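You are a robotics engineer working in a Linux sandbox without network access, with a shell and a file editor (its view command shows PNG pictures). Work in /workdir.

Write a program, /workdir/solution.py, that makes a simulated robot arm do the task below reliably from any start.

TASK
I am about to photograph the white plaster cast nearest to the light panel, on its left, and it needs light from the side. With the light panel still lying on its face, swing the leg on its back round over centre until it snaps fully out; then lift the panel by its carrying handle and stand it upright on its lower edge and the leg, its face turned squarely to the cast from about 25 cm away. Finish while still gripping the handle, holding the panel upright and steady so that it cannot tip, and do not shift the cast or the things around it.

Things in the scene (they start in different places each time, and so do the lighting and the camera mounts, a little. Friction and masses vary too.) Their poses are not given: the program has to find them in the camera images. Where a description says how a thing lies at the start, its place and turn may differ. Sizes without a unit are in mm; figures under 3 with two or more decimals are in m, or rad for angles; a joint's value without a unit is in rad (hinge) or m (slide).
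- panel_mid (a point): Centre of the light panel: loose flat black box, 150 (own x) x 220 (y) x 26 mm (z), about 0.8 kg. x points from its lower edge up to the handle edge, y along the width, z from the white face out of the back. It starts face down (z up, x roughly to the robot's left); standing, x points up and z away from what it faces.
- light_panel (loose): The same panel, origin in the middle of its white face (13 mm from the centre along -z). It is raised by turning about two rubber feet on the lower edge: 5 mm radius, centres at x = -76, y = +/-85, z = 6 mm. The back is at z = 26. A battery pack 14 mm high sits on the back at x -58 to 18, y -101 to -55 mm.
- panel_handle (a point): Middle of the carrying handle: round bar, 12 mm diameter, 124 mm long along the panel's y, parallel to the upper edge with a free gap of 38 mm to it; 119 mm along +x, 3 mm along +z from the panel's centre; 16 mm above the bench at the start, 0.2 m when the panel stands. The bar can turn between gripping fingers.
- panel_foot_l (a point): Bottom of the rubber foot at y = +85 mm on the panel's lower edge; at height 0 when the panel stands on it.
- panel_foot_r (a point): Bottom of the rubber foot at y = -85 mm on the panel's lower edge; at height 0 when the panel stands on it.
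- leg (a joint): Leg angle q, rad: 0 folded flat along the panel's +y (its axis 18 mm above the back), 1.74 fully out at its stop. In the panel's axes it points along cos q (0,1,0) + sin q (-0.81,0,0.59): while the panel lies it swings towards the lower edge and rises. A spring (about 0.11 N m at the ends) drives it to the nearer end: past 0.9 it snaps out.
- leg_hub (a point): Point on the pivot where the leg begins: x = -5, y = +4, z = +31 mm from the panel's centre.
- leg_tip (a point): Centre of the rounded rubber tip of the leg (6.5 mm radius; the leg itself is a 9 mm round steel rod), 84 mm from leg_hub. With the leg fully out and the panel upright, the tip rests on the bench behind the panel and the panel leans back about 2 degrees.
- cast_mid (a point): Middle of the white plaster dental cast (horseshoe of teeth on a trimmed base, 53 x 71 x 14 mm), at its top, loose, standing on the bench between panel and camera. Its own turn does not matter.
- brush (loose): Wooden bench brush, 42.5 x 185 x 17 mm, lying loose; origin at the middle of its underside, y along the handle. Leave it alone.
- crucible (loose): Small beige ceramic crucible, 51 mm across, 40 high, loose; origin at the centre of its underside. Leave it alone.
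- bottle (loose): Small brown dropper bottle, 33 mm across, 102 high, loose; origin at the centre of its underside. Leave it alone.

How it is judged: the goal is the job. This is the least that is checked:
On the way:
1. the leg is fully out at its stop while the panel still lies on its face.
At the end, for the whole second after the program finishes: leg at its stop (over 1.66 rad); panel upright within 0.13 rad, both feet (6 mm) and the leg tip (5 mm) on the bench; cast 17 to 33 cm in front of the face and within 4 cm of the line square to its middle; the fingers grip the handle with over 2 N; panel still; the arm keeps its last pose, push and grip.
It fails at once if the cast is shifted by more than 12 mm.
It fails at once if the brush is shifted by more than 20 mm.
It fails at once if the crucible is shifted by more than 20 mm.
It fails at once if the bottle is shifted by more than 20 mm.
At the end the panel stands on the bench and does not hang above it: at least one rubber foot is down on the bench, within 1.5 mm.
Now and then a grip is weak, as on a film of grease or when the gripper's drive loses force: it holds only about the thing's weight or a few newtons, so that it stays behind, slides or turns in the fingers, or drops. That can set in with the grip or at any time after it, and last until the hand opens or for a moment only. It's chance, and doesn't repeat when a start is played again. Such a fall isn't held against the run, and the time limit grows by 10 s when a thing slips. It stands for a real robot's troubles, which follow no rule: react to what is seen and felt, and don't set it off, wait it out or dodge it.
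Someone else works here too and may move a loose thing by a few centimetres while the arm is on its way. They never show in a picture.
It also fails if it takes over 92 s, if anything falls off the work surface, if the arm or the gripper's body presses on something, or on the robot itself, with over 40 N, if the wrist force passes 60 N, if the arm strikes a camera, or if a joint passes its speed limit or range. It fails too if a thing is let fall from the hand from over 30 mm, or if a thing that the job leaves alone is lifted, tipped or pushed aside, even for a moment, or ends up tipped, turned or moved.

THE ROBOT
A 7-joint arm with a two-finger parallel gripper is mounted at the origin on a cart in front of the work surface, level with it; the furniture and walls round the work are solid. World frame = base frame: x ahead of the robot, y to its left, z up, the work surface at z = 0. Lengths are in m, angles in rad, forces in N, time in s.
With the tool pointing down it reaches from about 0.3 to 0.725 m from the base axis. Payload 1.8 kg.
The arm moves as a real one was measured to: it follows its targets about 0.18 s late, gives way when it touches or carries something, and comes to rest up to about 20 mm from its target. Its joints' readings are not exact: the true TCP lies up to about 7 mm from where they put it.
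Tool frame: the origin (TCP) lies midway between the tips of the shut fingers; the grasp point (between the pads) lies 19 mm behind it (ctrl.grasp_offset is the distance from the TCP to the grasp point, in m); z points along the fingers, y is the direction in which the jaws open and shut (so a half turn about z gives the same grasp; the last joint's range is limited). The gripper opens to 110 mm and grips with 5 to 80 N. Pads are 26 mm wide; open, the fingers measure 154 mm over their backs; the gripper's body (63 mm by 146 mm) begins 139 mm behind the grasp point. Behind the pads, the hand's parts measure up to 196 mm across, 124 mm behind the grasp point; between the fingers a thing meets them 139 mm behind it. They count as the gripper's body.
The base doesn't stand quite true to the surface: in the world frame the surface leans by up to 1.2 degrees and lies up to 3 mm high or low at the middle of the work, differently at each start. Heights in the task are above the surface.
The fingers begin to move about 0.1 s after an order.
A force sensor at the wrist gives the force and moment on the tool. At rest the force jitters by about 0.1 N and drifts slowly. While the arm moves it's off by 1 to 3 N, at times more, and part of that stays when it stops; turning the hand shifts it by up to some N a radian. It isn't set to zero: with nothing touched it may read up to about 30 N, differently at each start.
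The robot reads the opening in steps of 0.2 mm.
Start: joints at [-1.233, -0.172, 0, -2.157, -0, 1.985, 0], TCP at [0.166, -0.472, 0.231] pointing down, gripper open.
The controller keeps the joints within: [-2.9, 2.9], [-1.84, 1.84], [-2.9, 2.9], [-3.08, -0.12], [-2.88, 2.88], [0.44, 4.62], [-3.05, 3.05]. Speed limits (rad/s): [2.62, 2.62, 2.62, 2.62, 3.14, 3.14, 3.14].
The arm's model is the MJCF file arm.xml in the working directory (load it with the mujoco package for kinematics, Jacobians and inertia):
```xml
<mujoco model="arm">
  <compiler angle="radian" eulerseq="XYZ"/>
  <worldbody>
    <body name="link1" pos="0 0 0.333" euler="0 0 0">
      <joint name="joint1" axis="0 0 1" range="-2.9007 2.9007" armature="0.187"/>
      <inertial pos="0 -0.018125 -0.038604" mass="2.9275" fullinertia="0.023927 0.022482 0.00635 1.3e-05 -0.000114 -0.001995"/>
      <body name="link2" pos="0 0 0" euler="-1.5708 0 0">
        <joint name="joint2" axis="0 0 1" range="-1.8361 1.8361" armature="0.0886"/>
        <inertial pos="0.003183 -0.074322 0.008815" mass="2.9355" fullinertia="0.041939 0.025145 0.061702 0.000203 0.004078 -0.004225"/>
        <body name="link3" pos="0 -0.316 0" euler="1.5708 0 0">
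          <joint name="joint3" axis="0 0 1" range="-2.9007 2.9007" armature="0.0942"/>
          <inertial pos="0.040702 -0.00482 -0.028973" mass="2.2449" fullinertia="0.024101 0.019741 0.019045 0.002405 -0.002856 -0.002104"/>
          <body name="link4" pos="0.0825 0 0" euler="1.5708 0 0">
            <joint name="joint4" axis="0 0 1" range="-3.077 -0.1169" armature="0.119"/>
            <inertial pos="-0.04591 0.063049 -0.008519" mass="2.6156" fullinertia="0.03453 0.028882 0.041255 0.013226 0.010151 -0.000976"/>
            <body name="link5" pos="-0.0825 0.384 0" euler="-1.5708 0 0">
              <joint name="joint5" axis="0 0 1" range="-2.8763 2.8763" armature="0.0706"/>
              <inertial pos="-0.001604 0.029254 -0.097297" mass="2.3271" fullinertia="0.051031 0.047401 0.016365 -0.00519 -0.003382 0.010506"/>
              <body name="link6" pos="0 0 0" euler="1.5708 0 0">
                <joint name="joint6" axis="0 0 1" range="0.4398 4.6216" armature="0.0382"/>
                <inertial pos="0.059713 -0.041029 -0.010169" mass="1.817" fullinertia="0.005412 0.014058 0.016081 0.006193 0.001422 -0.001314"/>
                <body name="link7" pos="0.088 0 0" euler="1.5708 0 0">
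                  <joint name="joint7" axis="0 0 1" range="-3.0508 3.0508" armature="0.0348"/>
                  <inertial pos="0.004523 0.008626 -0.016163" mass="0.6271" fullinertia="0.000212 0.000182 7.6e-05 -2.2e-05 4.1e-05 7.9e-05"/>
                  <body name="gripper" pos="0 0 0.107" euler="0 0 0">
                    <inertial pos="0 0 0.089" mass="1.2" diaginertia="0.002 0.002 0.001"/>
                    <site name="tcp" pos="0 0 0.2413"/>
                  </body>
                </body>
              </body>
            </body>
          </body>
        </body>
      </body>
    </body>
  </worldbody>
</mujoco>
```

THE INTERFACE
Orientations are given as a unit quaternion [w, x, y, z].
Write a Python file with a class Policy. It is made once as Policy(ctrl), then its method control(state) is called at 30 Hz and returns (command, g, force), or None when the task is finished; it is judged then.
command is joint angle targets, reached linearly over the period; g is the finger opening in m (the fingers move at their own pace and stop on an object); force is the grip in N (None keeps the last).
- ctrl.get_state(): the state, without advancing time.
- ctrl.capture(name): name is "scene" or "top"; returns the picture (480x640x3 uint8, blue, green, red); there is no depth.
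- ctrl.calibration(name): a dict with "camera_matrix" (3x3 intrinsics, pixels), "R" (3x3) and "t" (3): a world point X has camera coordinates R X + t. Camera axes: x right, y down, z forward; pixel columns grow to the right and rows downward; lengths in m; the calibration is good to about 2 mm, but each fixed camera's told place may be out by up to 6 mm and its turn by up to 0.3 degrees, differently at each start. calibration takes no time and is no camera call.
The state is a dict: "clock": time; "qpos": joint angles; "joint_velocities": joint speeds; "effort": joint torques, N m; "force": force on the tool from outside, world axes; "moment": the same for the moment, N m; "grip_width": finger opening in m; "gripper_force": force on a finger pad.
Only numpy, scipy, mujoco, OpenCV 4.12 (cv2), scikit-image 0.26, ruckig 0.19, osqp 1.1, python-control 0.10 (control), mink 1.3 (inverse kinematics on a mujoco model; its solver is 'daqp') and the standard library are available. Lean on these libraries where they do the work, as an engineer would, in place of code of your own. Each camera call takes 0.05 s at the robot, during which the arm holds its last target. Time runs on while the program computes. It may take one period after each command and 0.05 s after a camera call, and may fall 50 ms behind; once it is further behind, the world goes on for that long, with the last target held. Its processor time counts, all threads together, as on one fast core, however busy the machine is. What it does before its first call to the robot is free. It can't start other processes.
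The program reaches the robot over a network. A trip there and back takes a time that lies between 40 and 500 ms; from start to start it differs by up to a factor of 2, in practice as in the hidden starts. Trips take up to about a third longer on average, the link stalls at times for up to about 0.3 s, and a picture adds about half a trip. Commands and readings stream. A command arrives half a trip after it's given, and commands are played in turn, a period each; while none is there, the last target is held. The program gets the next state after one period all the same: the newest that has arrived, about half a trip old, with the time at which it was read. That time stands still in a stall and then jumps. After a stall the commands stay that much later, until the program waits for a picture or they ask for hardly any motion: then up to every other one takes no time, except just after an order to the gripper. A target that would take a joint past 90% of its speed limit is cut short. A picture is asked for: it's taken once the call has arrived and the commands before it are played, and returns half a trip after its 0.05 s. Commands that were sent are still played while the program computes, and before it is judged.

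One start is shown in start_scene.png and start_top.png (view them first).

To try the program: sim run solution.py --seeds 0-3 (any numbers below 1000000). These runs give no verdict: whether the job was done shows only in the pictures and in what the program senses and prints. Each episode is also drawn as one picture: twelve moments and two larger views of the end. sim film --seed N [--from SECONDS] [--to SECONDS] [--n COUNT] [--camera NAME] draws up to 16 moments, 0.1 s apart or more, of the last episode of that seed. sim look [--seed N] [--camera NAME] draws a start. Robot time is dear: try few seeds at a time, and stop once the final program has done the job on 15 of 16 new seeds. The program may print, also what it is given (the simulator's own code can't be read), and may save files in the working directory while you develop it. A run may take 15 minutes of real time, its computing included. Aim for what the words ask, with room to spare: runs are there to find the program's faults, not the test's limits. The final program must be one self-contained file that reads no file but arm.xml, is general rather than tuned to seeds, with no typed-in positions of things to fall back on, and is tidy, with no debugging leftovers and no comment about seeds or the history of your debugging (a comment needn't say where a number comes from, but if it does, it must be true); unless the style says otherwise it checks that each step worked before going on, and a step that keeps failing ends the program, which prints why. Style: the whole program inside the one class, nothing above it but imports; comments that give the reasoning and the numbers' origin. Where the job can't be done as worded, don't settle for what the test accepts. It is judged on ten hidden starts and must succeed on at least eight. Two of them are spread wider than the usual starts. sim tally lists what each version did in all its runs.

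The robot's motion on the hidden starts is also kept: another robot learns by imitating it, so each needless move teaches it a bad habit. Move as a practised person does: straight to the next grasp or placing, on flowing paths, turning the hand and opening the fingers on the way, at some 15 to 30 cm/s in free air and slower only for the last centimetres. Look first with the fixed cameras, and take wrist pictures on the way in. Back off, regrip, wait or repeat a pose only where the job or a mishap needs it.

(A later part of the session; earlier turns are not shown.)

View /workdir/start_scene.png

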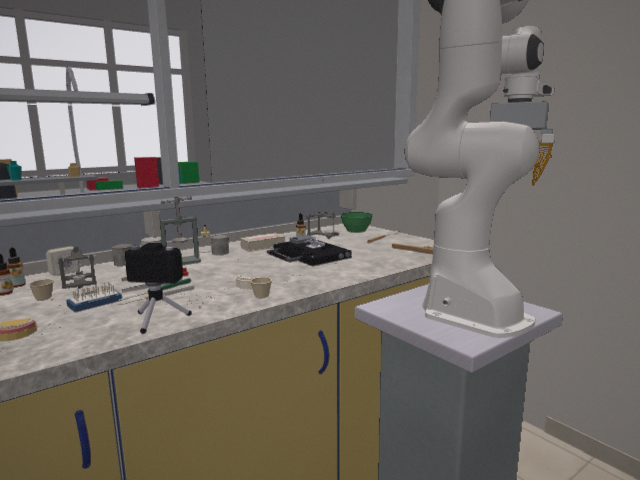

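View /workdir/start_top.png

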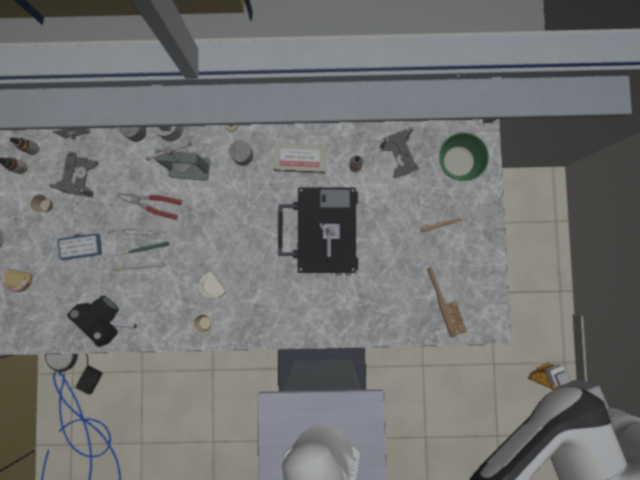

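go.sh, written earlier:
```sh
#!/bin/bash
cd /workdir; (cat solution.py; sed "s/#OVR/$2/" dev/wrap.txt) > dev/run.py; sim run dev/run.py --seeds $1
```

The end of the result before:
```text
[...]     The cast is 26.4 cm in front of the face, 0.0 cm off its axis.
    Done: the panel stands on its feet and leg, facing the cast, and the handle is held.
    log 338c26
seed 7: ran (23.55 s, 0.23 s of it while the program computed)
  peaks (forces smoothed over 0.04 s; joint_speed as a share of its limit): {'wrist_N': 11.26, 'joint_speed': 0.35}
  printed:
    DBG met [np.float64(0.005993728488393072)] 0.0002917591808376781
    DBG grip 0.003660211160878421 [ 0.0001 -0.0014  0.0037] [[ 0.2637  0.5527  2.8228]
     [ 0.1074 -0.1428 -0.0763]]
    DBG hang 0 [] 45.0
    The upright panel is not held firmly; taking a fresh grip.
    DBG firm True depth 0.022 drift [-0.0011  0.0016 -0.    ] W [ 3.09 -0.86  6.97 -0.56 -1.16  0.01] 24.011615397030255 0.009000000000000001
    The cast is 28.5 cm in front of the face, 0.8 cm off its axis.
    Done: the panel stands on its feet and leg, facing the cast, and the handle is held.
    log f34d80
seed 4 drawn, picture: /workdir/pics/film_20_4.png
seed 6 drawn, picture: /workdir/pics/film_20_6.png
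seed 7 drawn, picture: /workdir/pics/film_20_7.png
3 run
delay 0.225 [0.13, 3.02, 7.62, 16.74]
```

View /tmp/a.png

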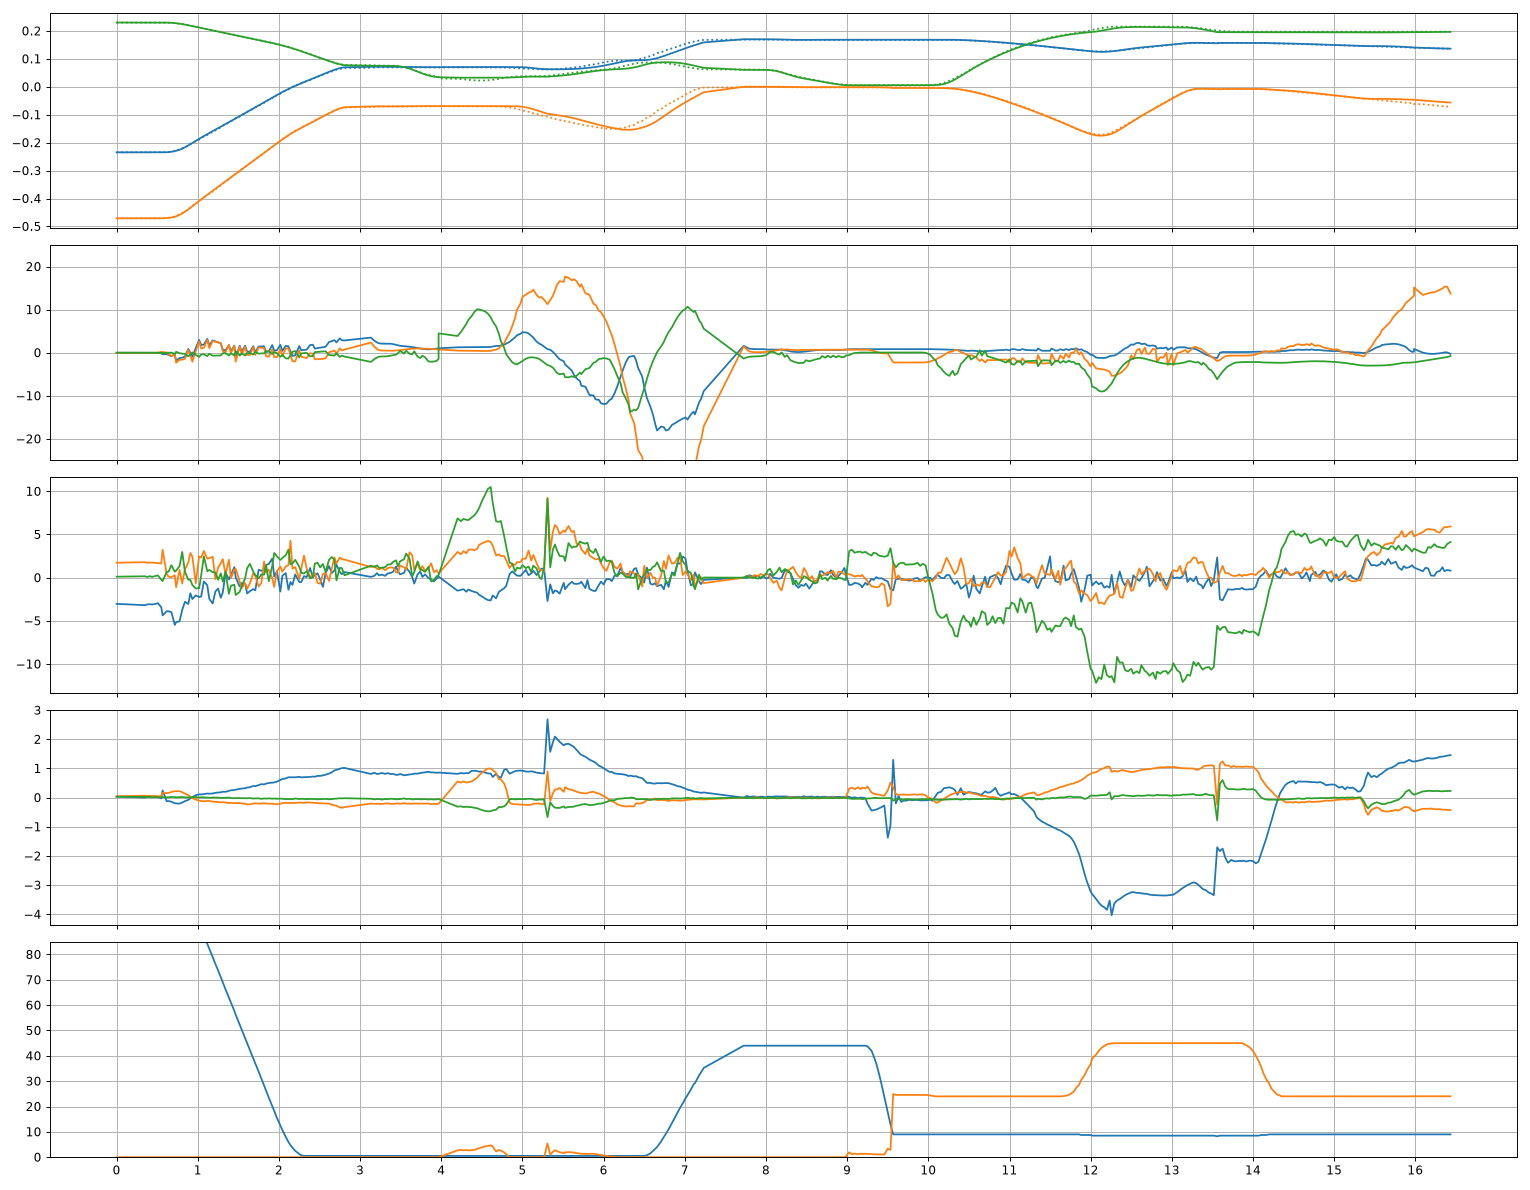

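```bash
cd /workdir; cat > dev/en.py <<'E'
import sys; sys.path[:0]=['.','dev']
from tv import *
from scipy.spatial.transform import Rotation as Ro
import matplotlib; matplotlib.use('Agg'); import matplotlib.pyplot as P
ks=sys.argv[1:]; f,a=P.subplots(len(ks),4,figsize=(22,4*len(ks)),squeeze=False)
for k,ax in zip(ks,a):
    k,T=(k+':4').split(':')[:2]
    d=pickle.load(open(f'dev/data/r_{k}.pkl','rb')); p=Policy(C(d['cal']))
    L=d['log'][-int(float(T)*30):]; R=p.panel_axes(L[-1][2][3]); S=[l[0] for l in L]
    if d['pics'][-1][2]['clock']>S[-1]['clock']: S.append(d['pics'][-1][2])
    t=[s['clock'] for s in S]; K=[p.kinematics(s['qpos']) for s in S]
    X=np.array([(x[0]-K[-1][0])@R for x in K])*1e3; A=np.degrees([Ro.from_matrix(x[1]@K[-1][1].T).as_rotvec()@R for x in K])
    F=np.array([s['force'] for s in S])@R; M=np.array([s['moment'] for s in S])@R
    ax[0].plot(t,X);ax[0].set_ylim(-15,70);ax[1].plot(t,A);ax[2].plot(t,F-F[:8].mean(0));ax[3].plot(t,M-M[-1]); ax[0].set_title(k)
    for x in ax:x.grid()
P.tight_layout();P.savefig('/tmp/a.png',dpi=85)
E
python3 dev/en.py c2170a 338c26 f34d80:9.5
```

View /tmp/a.png

View /workdir/pics/film_20_7.png

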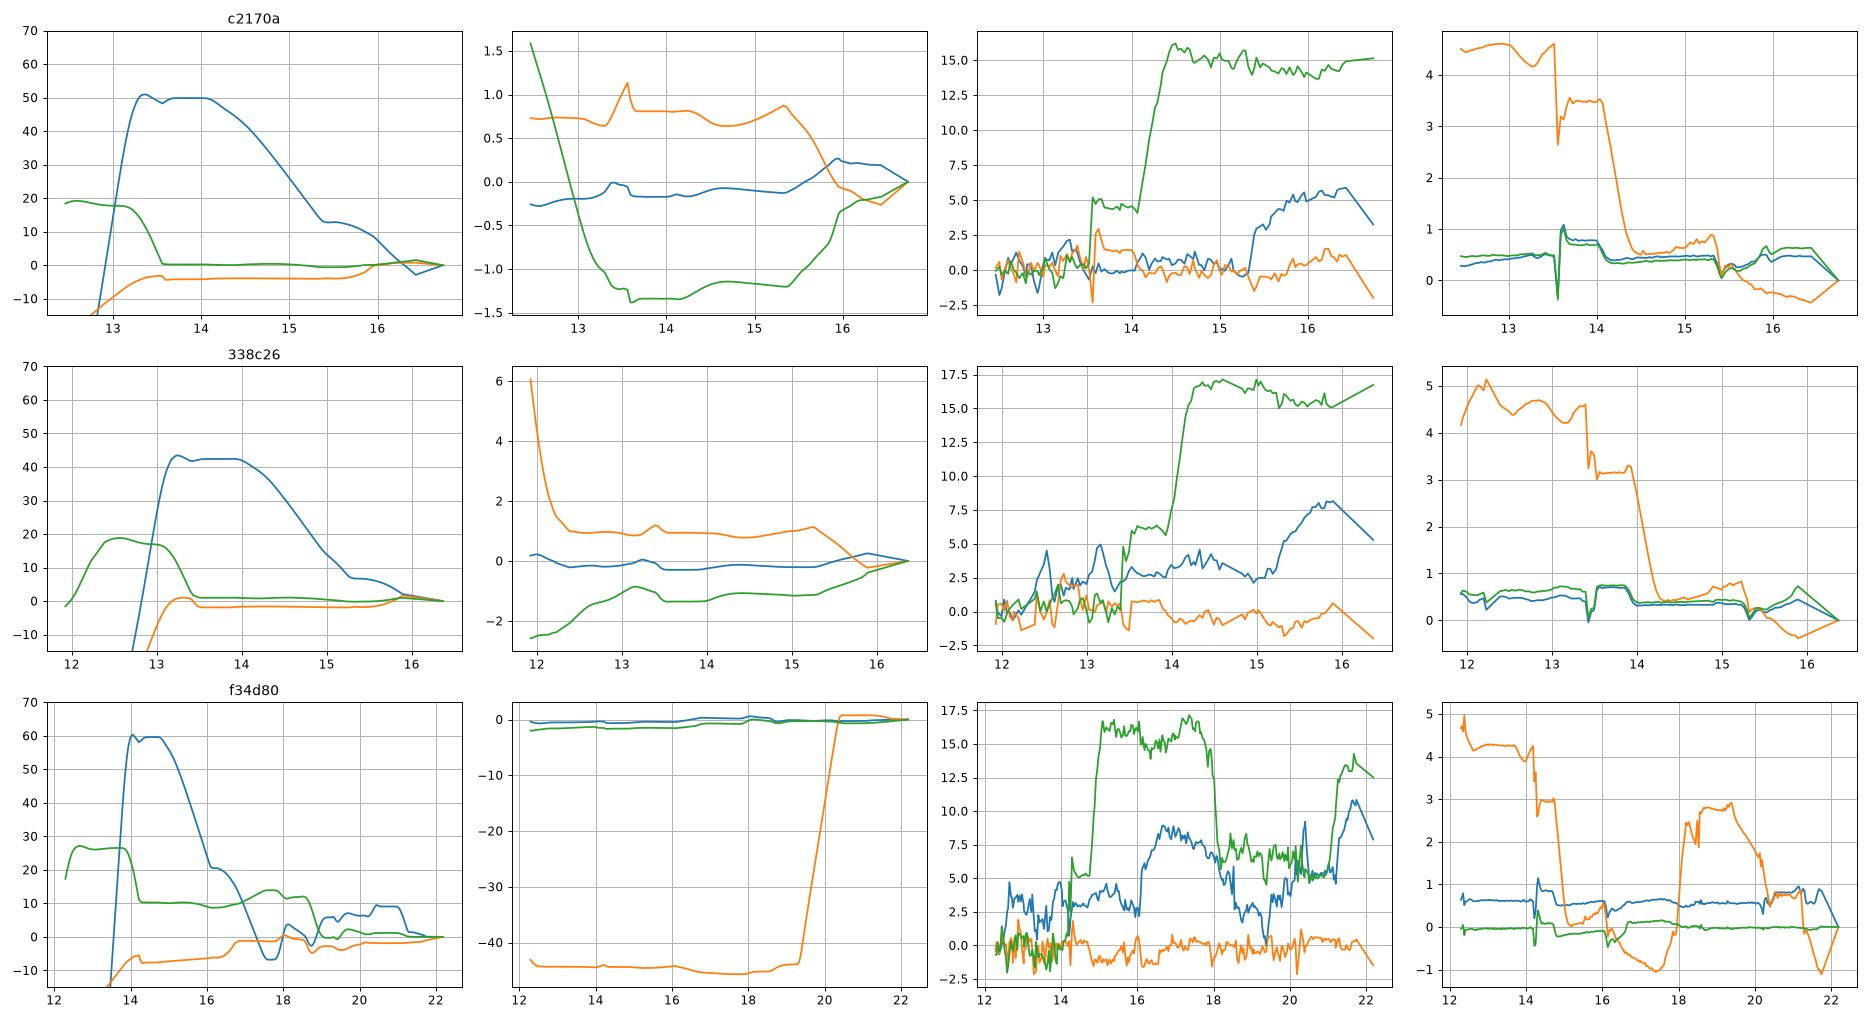

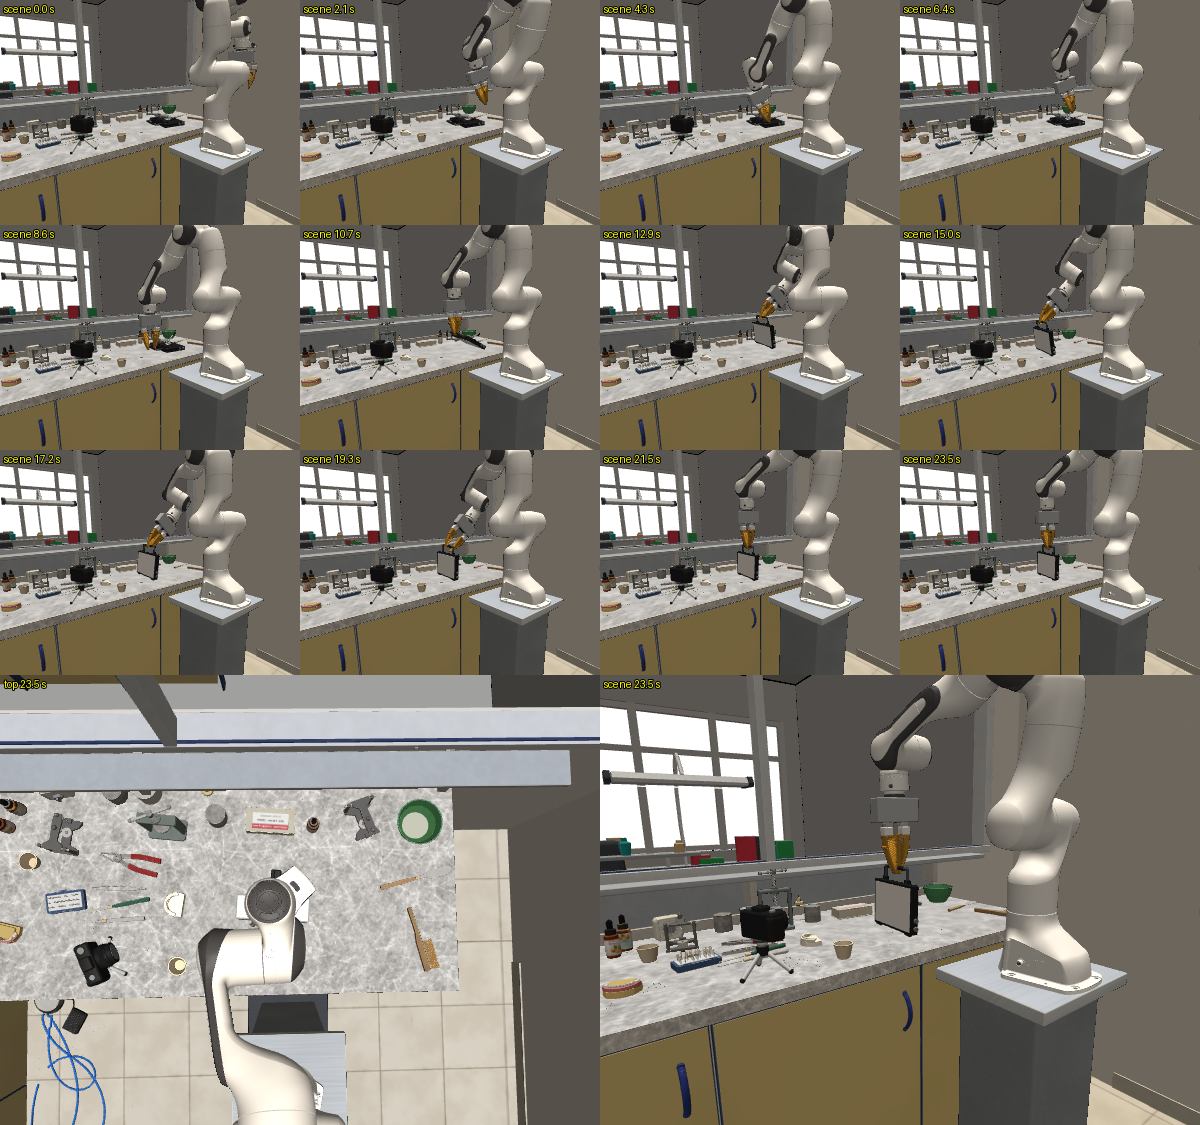

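```bash
cd /workdir; cat > dev/ed.py <<'E'
s=open('/workdir/solution.py').read()
def rep(a,b):
    global s
    assert s.count(a)>=1,a
    s=s.replace(a,b)
def between(a,b,new):
    global s
    i=s.index(a); j=s.index(b,i); s=s[:i]+new+s[j:]
def save(): open('/workdir/solution.py','w').write(s)
E
PYTHONPATH=dev python3 - <<'E'
from ed import *
rep("np.radians(80), np.radians(85)","np.radians(80), np.radians(86)")
rep("PRESS = 8.0 ","PRESS = 11.0")
rep("self.set_down(arc, goal, self.CARRIED)","self.set_down(arc, goal)")
rep("self.set_down([], self.choose_place(), self.STANDING)","self.set_down([(self.way_held(self.panel, self.CARRIED), 0.08)], self.choose_place())")
between("    def set_down","    def pose_in_hand",'''    def set_down(self, path, goal):
        """Go on from `path`: lift the panel, carry it to `goal` and stand it there. True once the leg bears."""
        start = self.panel
        for pose, speed in ((start, 0.1), (goal, 0.17)):
            way = self.way_held(pose, self.CARRIED, grip=self.CARRYING_GRIP, lift=self.WEIGHT)
            way[2] += self.CARRY_HEIGHT
            path.append((way, speed))
        path += [(self.way_held(goal, self.CARRIED, grip=self.CARRYING_GRIP, lift=self.WEIGHT), 0.045),
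                 (self.way_held(goal, self.CARRIED, lift=-self.PRESS), 0.045)]
        if (yield from self.glide(path, self.lost)):
            # The feet are where they started unless the hand had already got to the top of the arc.
            if self.tcp[2] > self.way_held(start, self.LIFT_OFF)[2] - 0.01:
                self.panel = self.pose_in_hand(self.LIFT_OFF)
            return False
        self.panel = goal
        return (yield from self.lean_back())

    def lean_back(self):
        """Lean the panel, pressed onto its feet, back until the leg bears, and hold it there."""
        ahead, across, _ = self.panel_axes(self.panel[2]).T
        start, moments = self.aim[:3], []

        # When the leg lands the handle stops dead and the wrist moment steps by 0.7 N m or more.
        # A stalled link stops the hand too, but brings no such step.
        def stopped():
            speed, moment = -self.velocity @ ahead, self.wrench()[1] @ across
            if speed > 0.012 and (start - self.tcp) @ ahead > 0.002:
                moments.append(moment)
            return self.lost() or (speed < 0.01 and max(moments[-8:], default=moment) - moment > 0.35)

        beyond = self.way(start - 0.065 * ahead, *self.aim[3:5], lift=-self.PRESS)
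        felt = yield from self.glide([(beyond, 0.028)], stopped, blend=0.2)
        print("DBG lean", felt, (start - self.tcp) @ ahead, np.degrees(self.follow))
        if self.lost() or not felt:
            return False
        self.panel = self.pose_in_hand(self.STANDING)
        # A slight push towards the leg shares the load between it and the feet.
        yield from self.settle(lift=-self.PRESS, push=0.7)
        return True

    def settle(self, **force):
        """Leave the hand where it is, exerting just this force."""
        for aim in np.linspace(self.aim, self.way(self.tcp, *self.aim[3:5], **force), 6):
            yield self.command(aim, moving=False)

''')
between("    def grip_is_firm","    def regrip",'''    def grip_is_firm(self):
        """The bar is squeezed at standing height, and under its push the hand has stayed where the leg landed."""
        return (not self.lost() and self.state["gripper_force"] > self.TURNING_GRIP / 2
                and -0.016 < self.tcp[2] - self.way_held(self.panel, self.STANDING)[2] < 0.008
                and np.linalg.norm(self.tcp - self.aim[:3]) < 0.005)

''')
rep('''        yield from self.close_on_bar()
        yield from self.settle()
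        return True''','''        if (yield from self.close_on_bar()):
            # Closing may have rocked it either way: draw it forward, so that it is surely on its feet.
            forward = self.tcp + 0.022 * self.panel_axes(down[3])[:, 0]
            yield from self.glide([(self.way(forward, *down[3:5], lift=-self.PRESS), 0.05)])
        return True''')
between("    def sense","    def way(",'''    def sense(self, state):
        self.state = state
        self.tcp, self.tool_axes = self.kinematics(state["qpos"])
        jacobian = np.zeros((3, 7))
        mujoco.mj_jacSite(self.model, self.data, jacobian, None, 0)
        self.velocity = jacobian @ state["joint_velocities"]
        self.wrenches = self.wrenches[-2:] + [np.array([state["force"], state["moment"]])]

    def wrench(self):
        """Rows: the force and the moment on the tool, with single spikes taken out."""
        return np.median(self.wrenches, axis=0) - self.wrench_zero

''')
rep("self.wrenches[-1].copy()","self.wrenches[-1]")
rep('''        feet = np.r_[pose[:2], self.bench] + self.panel_axes(pose[2]) @ self.FEET
        if tilt > 0:
            feet[2] = self.bench + self.FOOT_RADIUS
        return feet + ''','''        rolled = [self.FEET[0] - self.FOOT_RADIUS * tilt, 0, self.FOOT_RADIUS] if tilt else self.FEET
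        feet = np.r_[pose[:2], self.bench] + self.panel_axes(pose[2]) @ rolled
        return feet + ''')
rep('"""World positions of points on the panel."""','"""World positions of points on the panel, which rolls on its round feet as it is tilted."""')
rep('''        axes = self.kinematics(self.q)[1]
        self.aim = self.way(self.tcp, np.arctan2(axes[1, 0], axes[0, 0]) + np.pi / 2, opening''','''        self.aim = self.way(self.tcp, self.yaw, opening''')
rep('''        self.tcp, self.tool_axes = self.kinematics(state["qpos"])
''','''        self.tcp, axes = self.kinematics(state["qpos"])
        self.yaw = np.arctan2(axes[0, 0], -axes[1, 0])  # heading along which the jaws open
''')
rep("np.arctan2(self.tool_axes[0, 0], -self.tool_axes[1, 0])","self.yaw")
rep(" The bar lies along the tool's x.","")
save()
E
dev/go.sh 4,7,8,9,10 | grep -v drawn | tee /tmp/o; python3 dev/en.py $(grep ' log ' /tmp/o | awk '{print $2":3"}')
```

View /tmp/a.png

```text
seed 4: ran (17.27 s, 0.31 s of it while the program computed)
  peaks (forces smoothed over 0.04 s; joint_speed as a share of its limit): {'wrist_N': 10.62, 'joint_speed': 0.34}
  printed:
    DBG met [np.float64(0.002551710026518282)] 0.005597858254976021
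    DBG grip 8.602902669563577e-05 [-0.0022 -0.0014  0.0001] [[-0.2163  0.7055  2.0391]
     [ 0.2315  0.0908 -0.0853]]
    DBG lean True 0.032579217465924896 45.0
    DBG firm True depth 0.015 drift [0.0001 0.0001 0.    ] W [ 2.31 -1.82  6.52 -0.45 -1.27 -0.55] 24.006124092265964 0.009000000000000001
    The cast is 26.2 cm in front of the face, 0.1 cm off its axis.
    Done: the panel stands on its feet and leg, facing the cast, and the handle is held.
    log c2170a
seed 7: ran (18.4 s, 0.3 s of it while the program computed)
  peaks (forces smoothed over 0.04 s; joint_speed as a share of its limit): {'wrist_N': 12.31, 'joint_speed': 0.34}
  printed:
    DBG met [np.float64(0.005993728488393072)] 0.0002917591808376781
    DBG grip 0.003653771378592327 [ 0.0001 -0.0014  0.0037] [[ 0.1889  0.3348  2.6347]
     [ 0.1071 -0.0665 -0.0829]]
    DBG lean True 0.032173650657310544 45.0
    DBG firm True depth 0.0091 drift [-0.0013  0.0013  0.0003] W [ 0.82 -2.57 12.35 -0.55 -2.   -0.75] 23.993264017626643 0.009000000000000001
    The cast is 26.2 cm in front of the face, 0.3 cm off its axis.
    Done: the panel stands on its feet and leg, facing the cast, and the handle is held.
    log f34d80
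seed 8: ran (18.23 s, 0.28 s of it while the program computed)
  peaks (forces smoothed over 0.04 s; joint_speed as a share of its limit): {'wrist_N': 14.09, 'joint_speed': 0.53}; upsets: ['light_panel was moved 16 mm at 2.5 s']
  printed:
    DBG met [np.float64(0.008134434352659044)] 0.0017997573104936966
    DBG grip 0.0009218490108714198 [-0.001  -0.0013  0.0009] [[ 0.507   0.2056  2.2813]
     [ 0.3212 -0.0868 -0.0796]]
    DBG lean True 0.029324950824425745 40.0
    DBG firm True depth 0.0125 drift [-0.0013  0.0013  0.0004] W [ 0.23 -0.54  5.45 -0.61 -1.32 -0.59] 24.001027699559927 0.009000000000000001
    The cast is 25.9 cm in front of the face, 0.2 cm off its axis.
    Done: the panel stands on its feet and leg, facing the cast, and the handle is held.
    log 2cb7ad
seed 9: ran (22.57 s, 0.33 s of it while the program computed)
  peaks (forces smoothed over 0.04 s; joint_speed as a share of its limit): {'wrist_N': 15.47, 'joint_speed': 0.48}; upsets: ['light_panel was moved 22 mm at 2.4 s']
  printed:
    DBG met [np.float64(0.0025222566078679145)] 0.002188399187055265
    DBG grip -8.0162021026506e-05 [-0.0011 -0.0009 -0.0001] [[-0.2715 -0.1681  0.9446]
     [-0.072   0.1076 -0.013 ]]
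    The panel slipped from the fingers and is not standing; taking it up again.
    DBG grip -0.00016507391528838584 [-0.0012 -0.0009 -0.0002] [[ 0.4165 -0.5144 -0.025 ]
     [-0.1678 -0.1369 -0.0249]]
    DBG lean True 0.035505708253142455 35.0
    DBG firm True depth 0.0137 drift [0.     0.0001 0.0001] W [ 1.37 -3.63  9.52 -0.66 -1.28 -0.54] 24.01437235996127 0.0075
    The cast is 26.3 cm in front of the face, 0.2 cm off its axis.
    Done: the panel stands on its feet and leg, facing the cast, and the handle is held.
    log fb97de
seed 10: ran (17.49 s, 0.21 s of it while the program computed)
  peaks (forces smoothed over 0.04 s; joint_speed as a share of its limit): {'wrist_N': 12.12, 'joint_speed': 0.33}
  printed:
    DBG met [np.float64(0.00022519468458572897)] 0.003668251820877347
    DBG grip 0.0006697960782176575 [-0.0001 -0.0011  0.0007] [[ 0.4479 -0.0385  1.1536]
     [ 0.0576 -0.2025 -0.0735]]
    DBG lean True 0.03381573980263602 45.0
    DBG firm True depth 0.0157 drift [-0.0001  0.0001  0.    ] W [ 3.38 -2.63 10.24 -0.43 -1.9  -0.24] 24.013446774333715 0.009000000000000001
    The cast is 26.3 cm in front of the face, 0.0 cm off its axis.
    Done: the panel stands on its feet and leg, facing the cast, and the handle is held.
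    log 63f082
5 run
```

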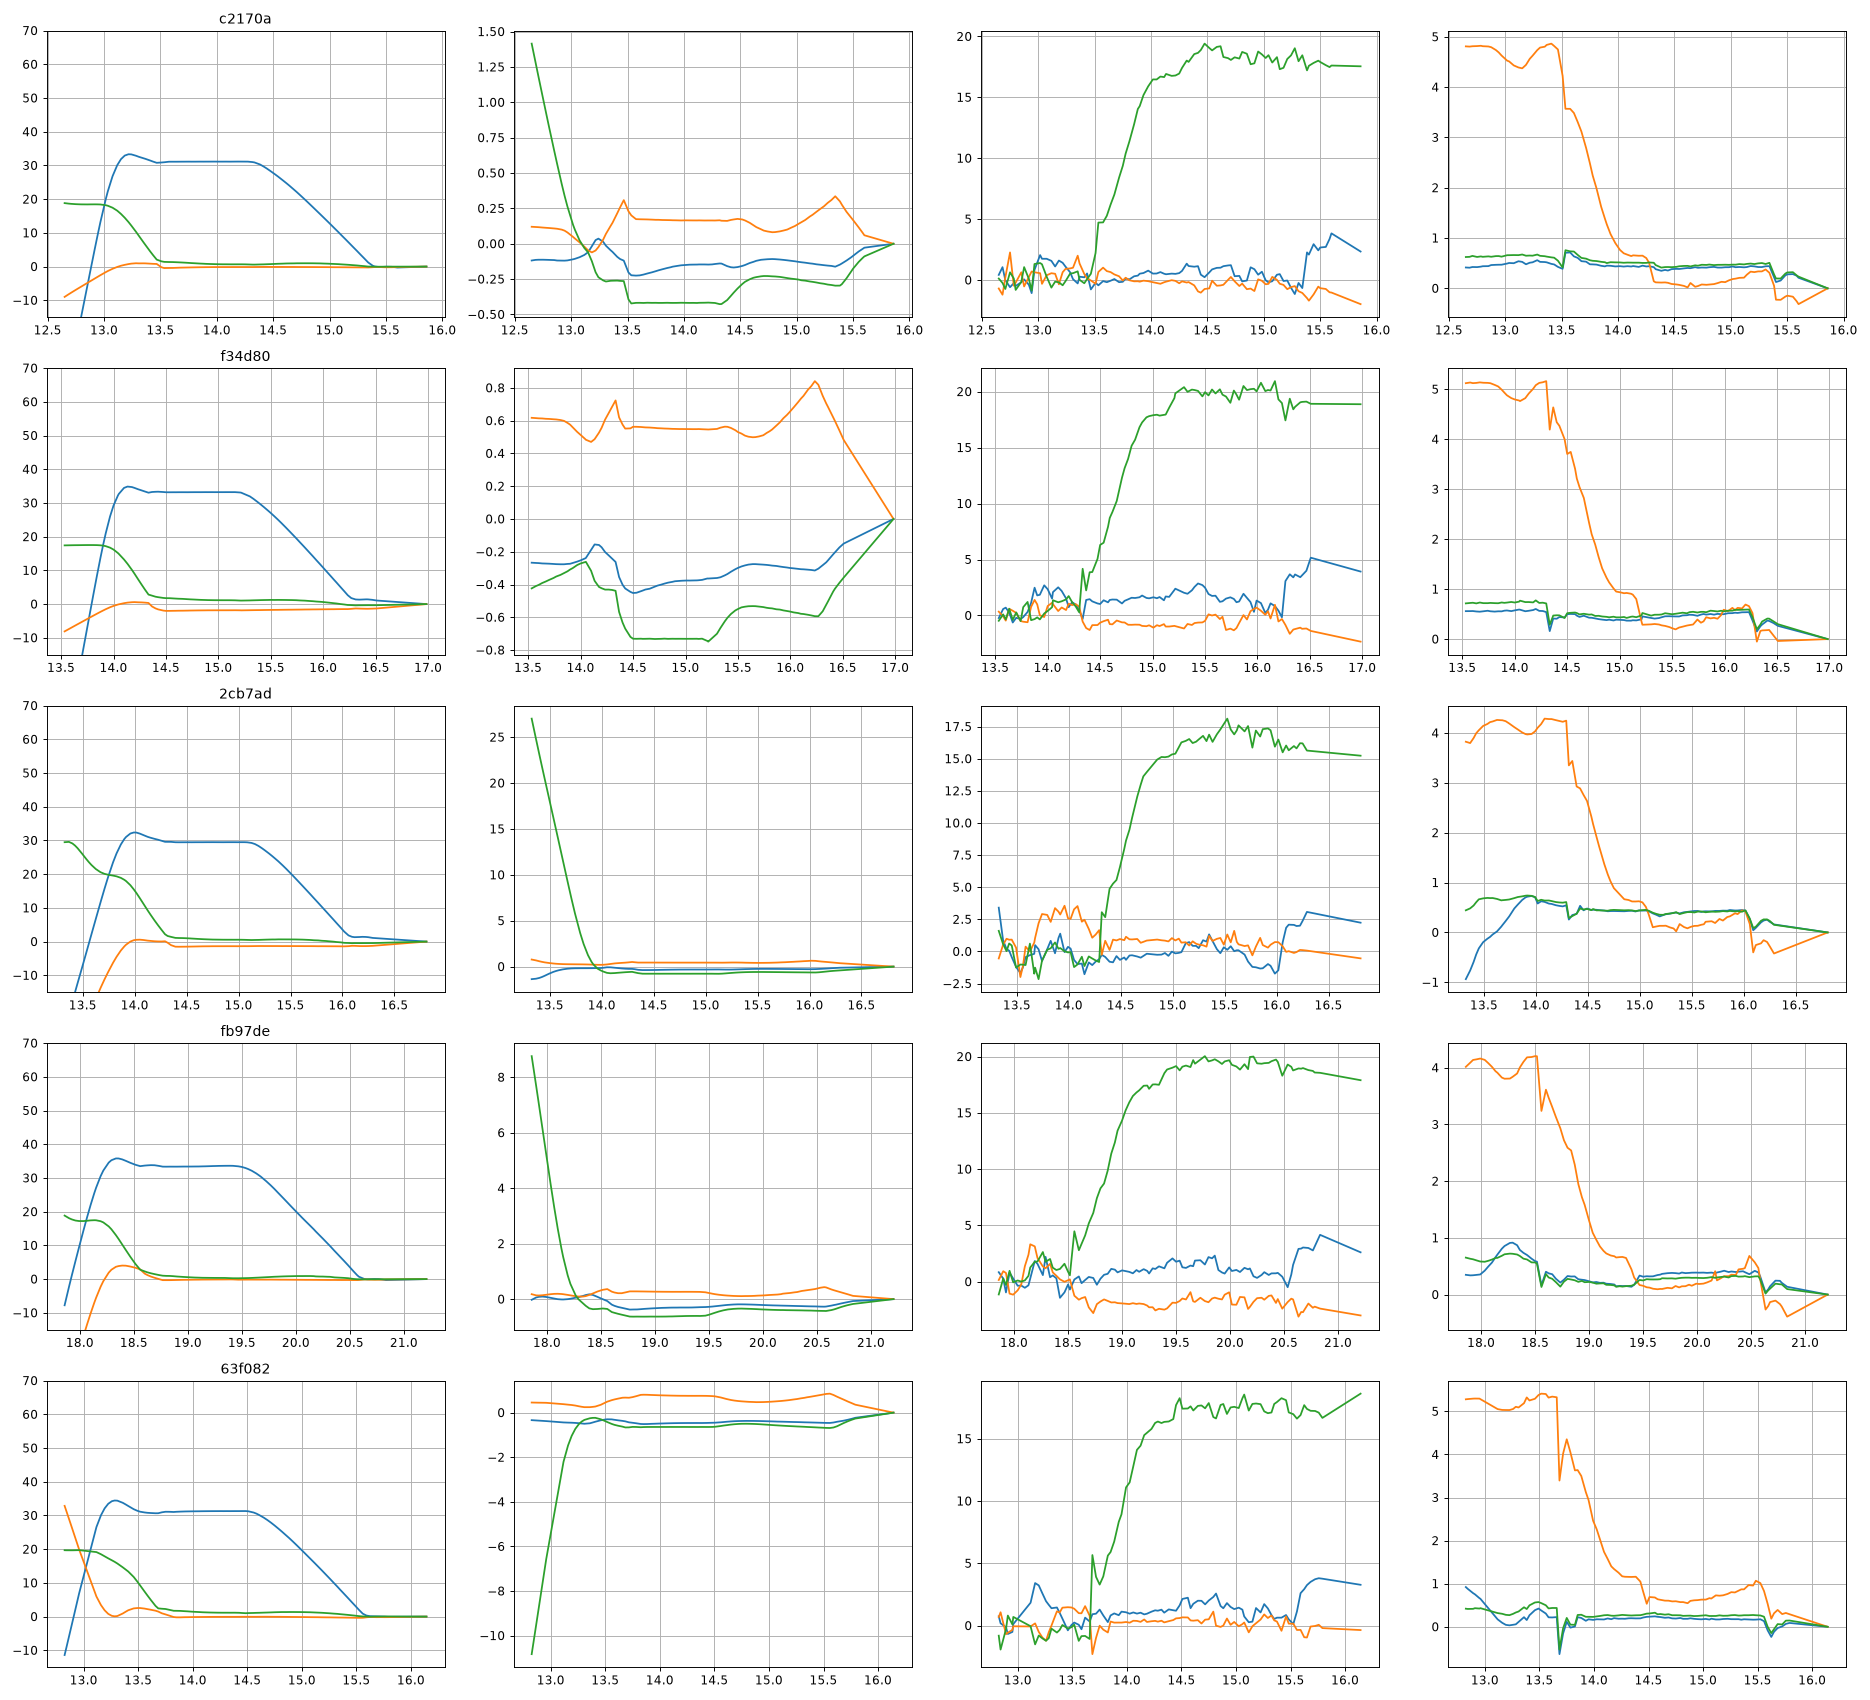

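```bash
cd /workdir; python3 dev/pl.py fb97de
```

View /tmp/a.png

View /tmp/b.png

```text
delay 0.275 [0.18, 3.22, 7.74, 11.55, 12.67, 21.21]
```

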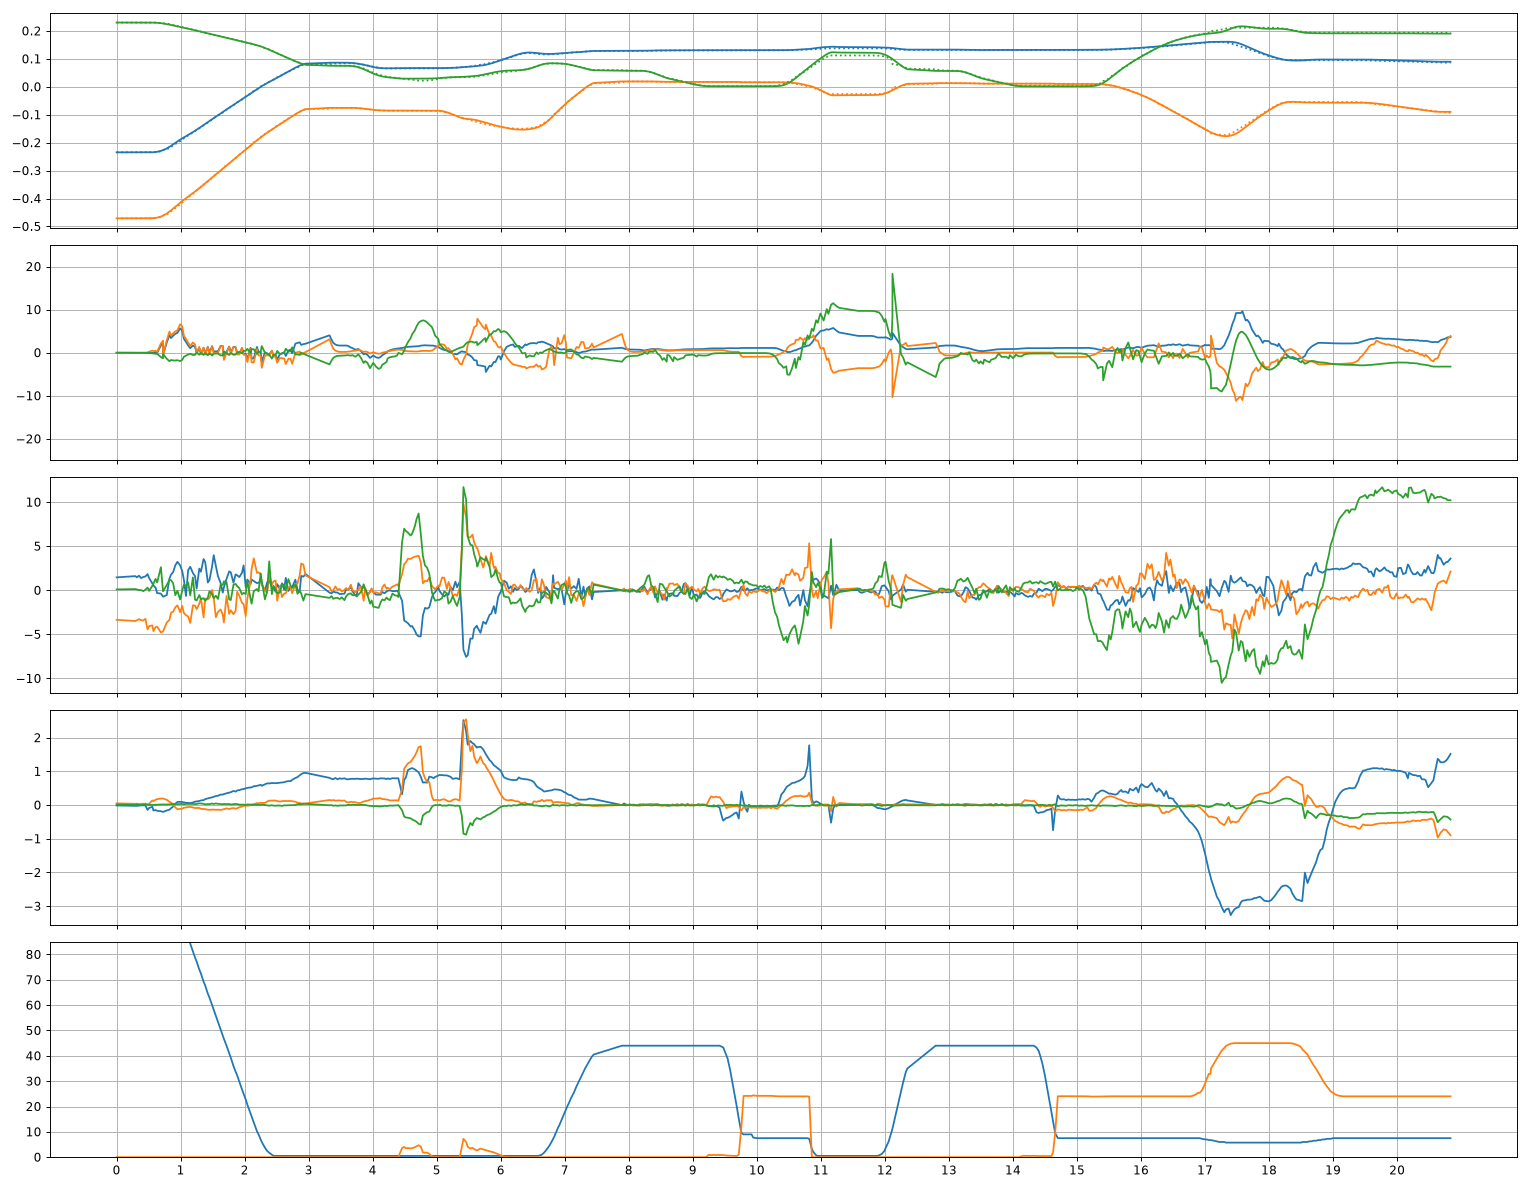

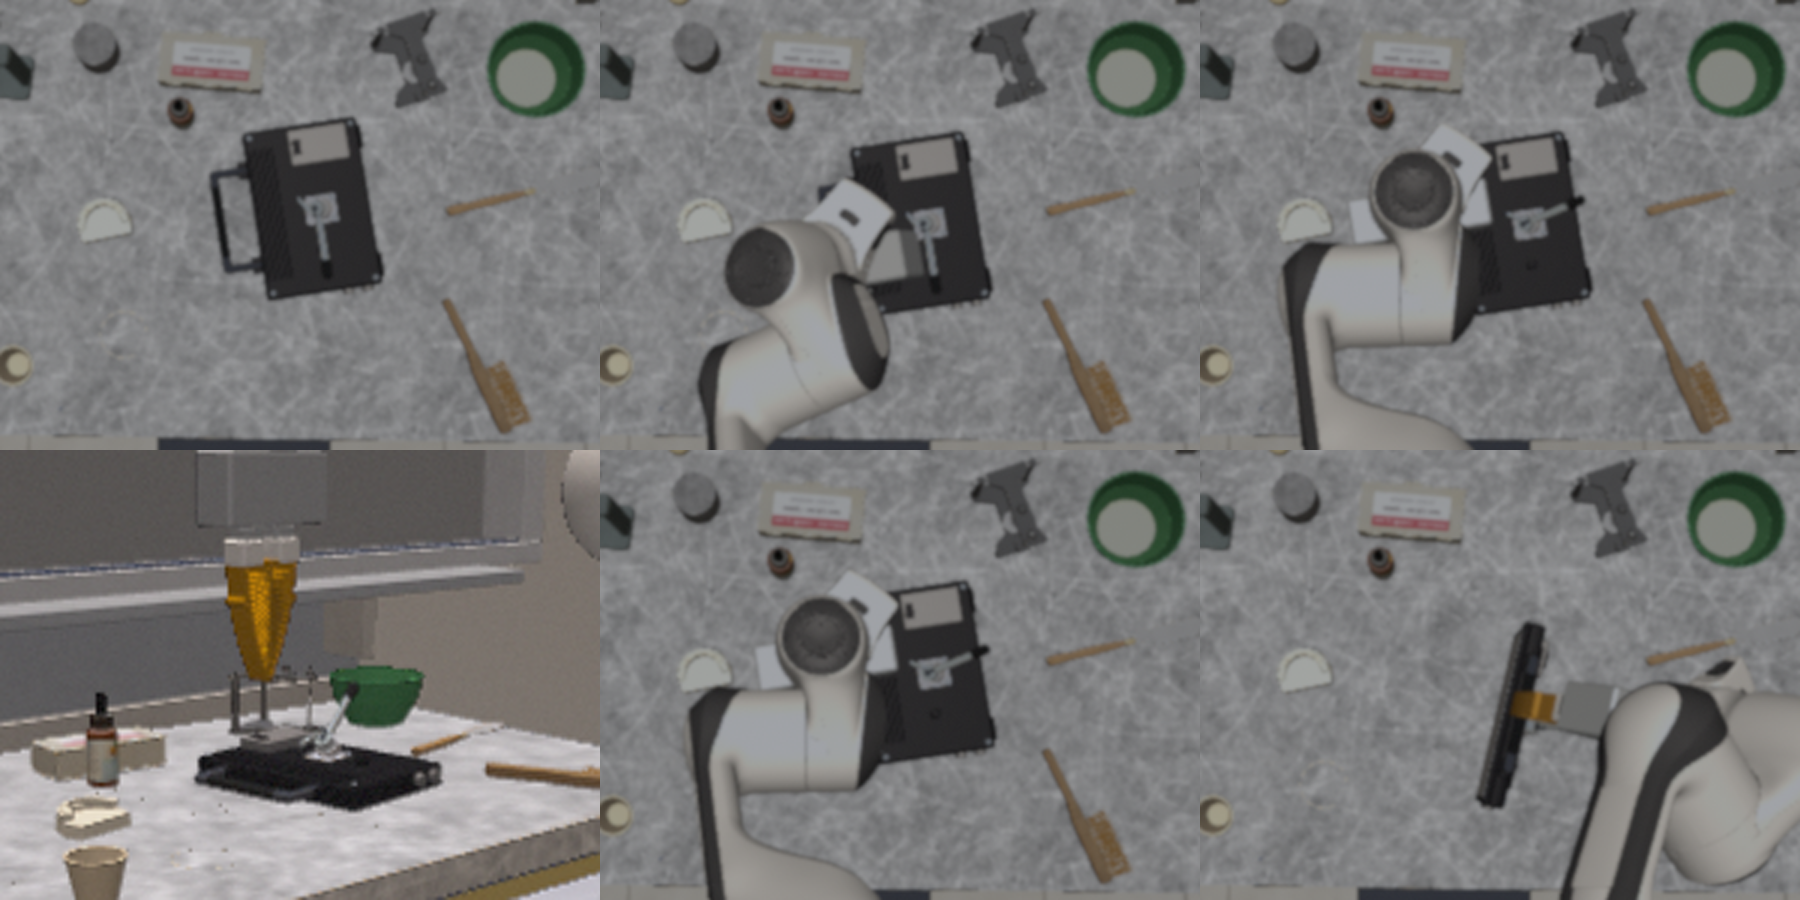

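```bash
cd /workdir; PYTHONPATH=dev python3 - <<'E'
from ed import *
rep("CARRYING_GRIP = 45.0","CARRYING_GRIP = 40.0")
rep("read about 7 mm on the 12 mm bar, and next to nothing without it","read 6 to 9 mm on the 12 mm bar, and under 1 mm without it")
rep('["grip_width"] < 0.003','["grip_width"] < 0.002')
between("        # The hand bears about half","        seated = yield from self.set_down(arc",'''        # The hand bears about half the weight at first, less as the panel comes over its feet, and
        # all of it by lift-off, so that the feet do not scuff.
        tilts = np.linspace(0.04, self.LIFT_OFF, 24)
        lifts = np.interp(tilts / self.LIFT_OFF, [0, 0.85, 1], [4.5, 3.0, self.WEIGHT])
        arc = [(self.way_held(self.panel, tilt, lift=lift), 0.17) for tilt, lift in zip(tilts, lifts)]
''')
rep("((start, 0.1), (goal, 0.17))","((start, 0.085), (goal, 0.17))")
rep("start, moments = self.aim[:3], []","start, moments, heights = self.aim[:3], [], []")
between("        def stopped():\n            speed","    def settle",'''        def landed():
            speed, moment = -self.velocity @ ahead, self.wrench()[1] @ across
            if speed > 0.012 and (start - self.tcp) @ ahead > 0.002:
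                moments.append(moment)
            return speed < 0.01 and max(moments[-8:], default=moment) - moment > 0.35

        # A rising hand means that the panel is tipping over its leg or the bar is sliding out.
        def rising():
            heights.append(self.tcp[2])
            return heights[-1] > min(heights) + 0.003

        beyond = self.way(start - 0.075 * ahead, *self.aim[3:5], lift=-self.PRESS)
        yield from self.glide([(beyond, 0.028)], lambda: self.lost() or landed() or rising(), blend=0.2)
        print("DBG lean", landed(), (start - self.tcp) @ ahead, np.degrees(self.follow), max(heights - np.minimum.accumulate(heights)))
        if self.lost() or not landed():
            return False
        self.panel = self.pose_in_hand(self.STANDING)
        # The joints' friction keeps up 2 to 3 N of the push; a little less loads feet and leg alike.
        yield from self.settle(lift=-self.PRESS, push=-0.7)
        return True

''')
rep("by 0.7 N m or more","by about 0.7 N m")
rep('''        if self.lost():
            yield from self.hold(0.4)''','''        if self.lost():
            if self.tcp[2] < self.way_held(self.panel, np.radians(55))[2]:
                return False
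            yield from self.hold(0.4)''')
rep('''            yield from self.settle()
            path = [(self.way(self.tcp, *self.aim[3:5], opening), 0.1)]''','''            path = [(self.way_held(self.panel, self.STANDING, opening=width), 0.06) for width in (0.0, opening)]''')
rep("100, 40, 40]","100, 60, 60]")
rep("0.3, 0.725  #","0.3, 0.71   #")
save()
E
cat > dev/kin.py <<'E'
import sys; sys.path[:0]=['.','dev']
from tv import *
d=pickle.load(open('dev/data/s0.pkl','rb')); p=Policy(C({n:d[n+'_cal'] for n in('top','scene')})); r=np.random.default_rng(0); out=[]
p.lost=lambda:False; p.lean_back=lambda:iter(())
for i in range(150):
    p.panel=np.array([r.uniform(.44,.62),r.uniform(-.19,.07),np.pi/2+r.uniform(-.45,.45)]); p.cast=np.array([r.uniform(.35,.7),r.uniform(max(.11,p.panel[1]+.17),.38)]); p.follow=0; P0=p.panel.copy()
    p.q=q0.copy();p.qd=np.zeros(7);p.sliding=np.zeros(7);p.aim=p.way(p.kinematics(q0)[0],-1.233+np.pi/2)
    Q=[];Cm=[];E=[]
    def run(g):
        for c in g: Q.append(p.q);Cm.append(c[0]);E.append(np.linalg.norm(p.kinematics(p.q)[0]-p.aim[:3]))
    run(p.glide([(p.way_at([.026,.073,.03],lean=.35),.28)]));run(p.glide([(p.way_at([.119,0,0]),.2)]))
    def stop(): raise KeyError
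    p.regrip=stop
    try: run(p.stand_up())
    except KeyError: pass
    except p.Stop as e: print(e,P0,p.cast)
    Q=np.array(Q); out.append(np.r_[np.abs(np.diff(Q,axis=0)).max()*30,np.abs(np.diff(Cm,axis=0)).max()*30,max(E),np.degrees(p.follow),P0,p.panel[2],Q[:,3].max(),Q[:,4].min(),Q[:,4].max(),Q[:,5].max(),np.abs(Q[:,6]).max()])
out=np.array(out); np.set_printoptions(linewidth=150); print(out[np.argsort(-out[:,0])[:12]]); print(np.percentile(out,[0,10,50,90,100],axis=0))
E
python3 dev/kin.py
```

```text
[[ 1.401  1.665  0.    35.     0.447 -0.14   1.971  1.802 -1.483 -0.819  0.588  2.771  1.032]
 [ 1.348  1.515  0.    20.     0.527 -0.142  1.995  1.495 -1.413 -0.771  0.387  2.744  0.918]
 [ 1.345  1.656  0.    25.     0.509 -0.105  2.015  1.48  -1.472 -0.779  0.468  2.73   0.928]
 [ 1.304  1.468  0.    15.     0.546 -0.158  1.961  1.649 -1.431 -0.744  0.285  2.723  0.87 ]
 [ 1.294  1.309  0.    45.     0.489  0.054  1.144  1.725 -2.108 -0.288  0.849  2.5    1.02 ]
 [ 1.283  1.983  0.    30.     0.502 -0.078  1.99   1.581 -1.506 -0.758  0.494  2.689  0.91 ]
 [ 1.277  1.289  0.    45.     0.476  0.054  1.206  1.842 -2.157 -0.311  0.816  2.524  0.992]
 [ 1.277  1.439  0.    10.     0.565 -0.139  1.995  1.701 -1.477 -0.728  0.184  2.712  0.825]
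 [ 1.273  1.553  0.    30.     0.496 -0.12   1.898  1.37  -1.486 -0.753  0.581  2.683  0.904]
 [ 1.271  1.63   0.    40.     0.47  -0.087  1.94   1.561 -1.472 -0.759  0.682  2.686  0.958]
 [ 1.265  1.563  0.    15.     0.561 -0.138  1.969  1.937 -1.409 -0.725  0.216  2.698  0.843]
 [ 1.262  1.725  0.    40.     0.461 -0.126  1.847  1.628 -1.483 -0.755  0.717  2.682  0.953]]
[[ 0.867  0.97   0.     0.     0.441 -0.189  1.129  0.839 -2.157 -0.819 -0.     2.302  0.528]
 [ 0.954  1.109  0.    15.     0.467 -0.152  1.221  1.273 -2.118 -0.716  0.235  2.431  0.644]
 [ 1.116  1.313  0.    45.     0.538 -0.061  1.614  1.615 -1.548 -0.57   0.705  2.559  0.807]
 [ 1.242  1.682  0.    45.     0.604  0.043  1.962  1.932 -1.44  -0.367  0.909  2.653  0.92 ]
 [ 1.401  2.084  0.    45.     0.62   0.069  2.016  2.329 -1.403 -0.277  1.066  2.771  1.032]]
```

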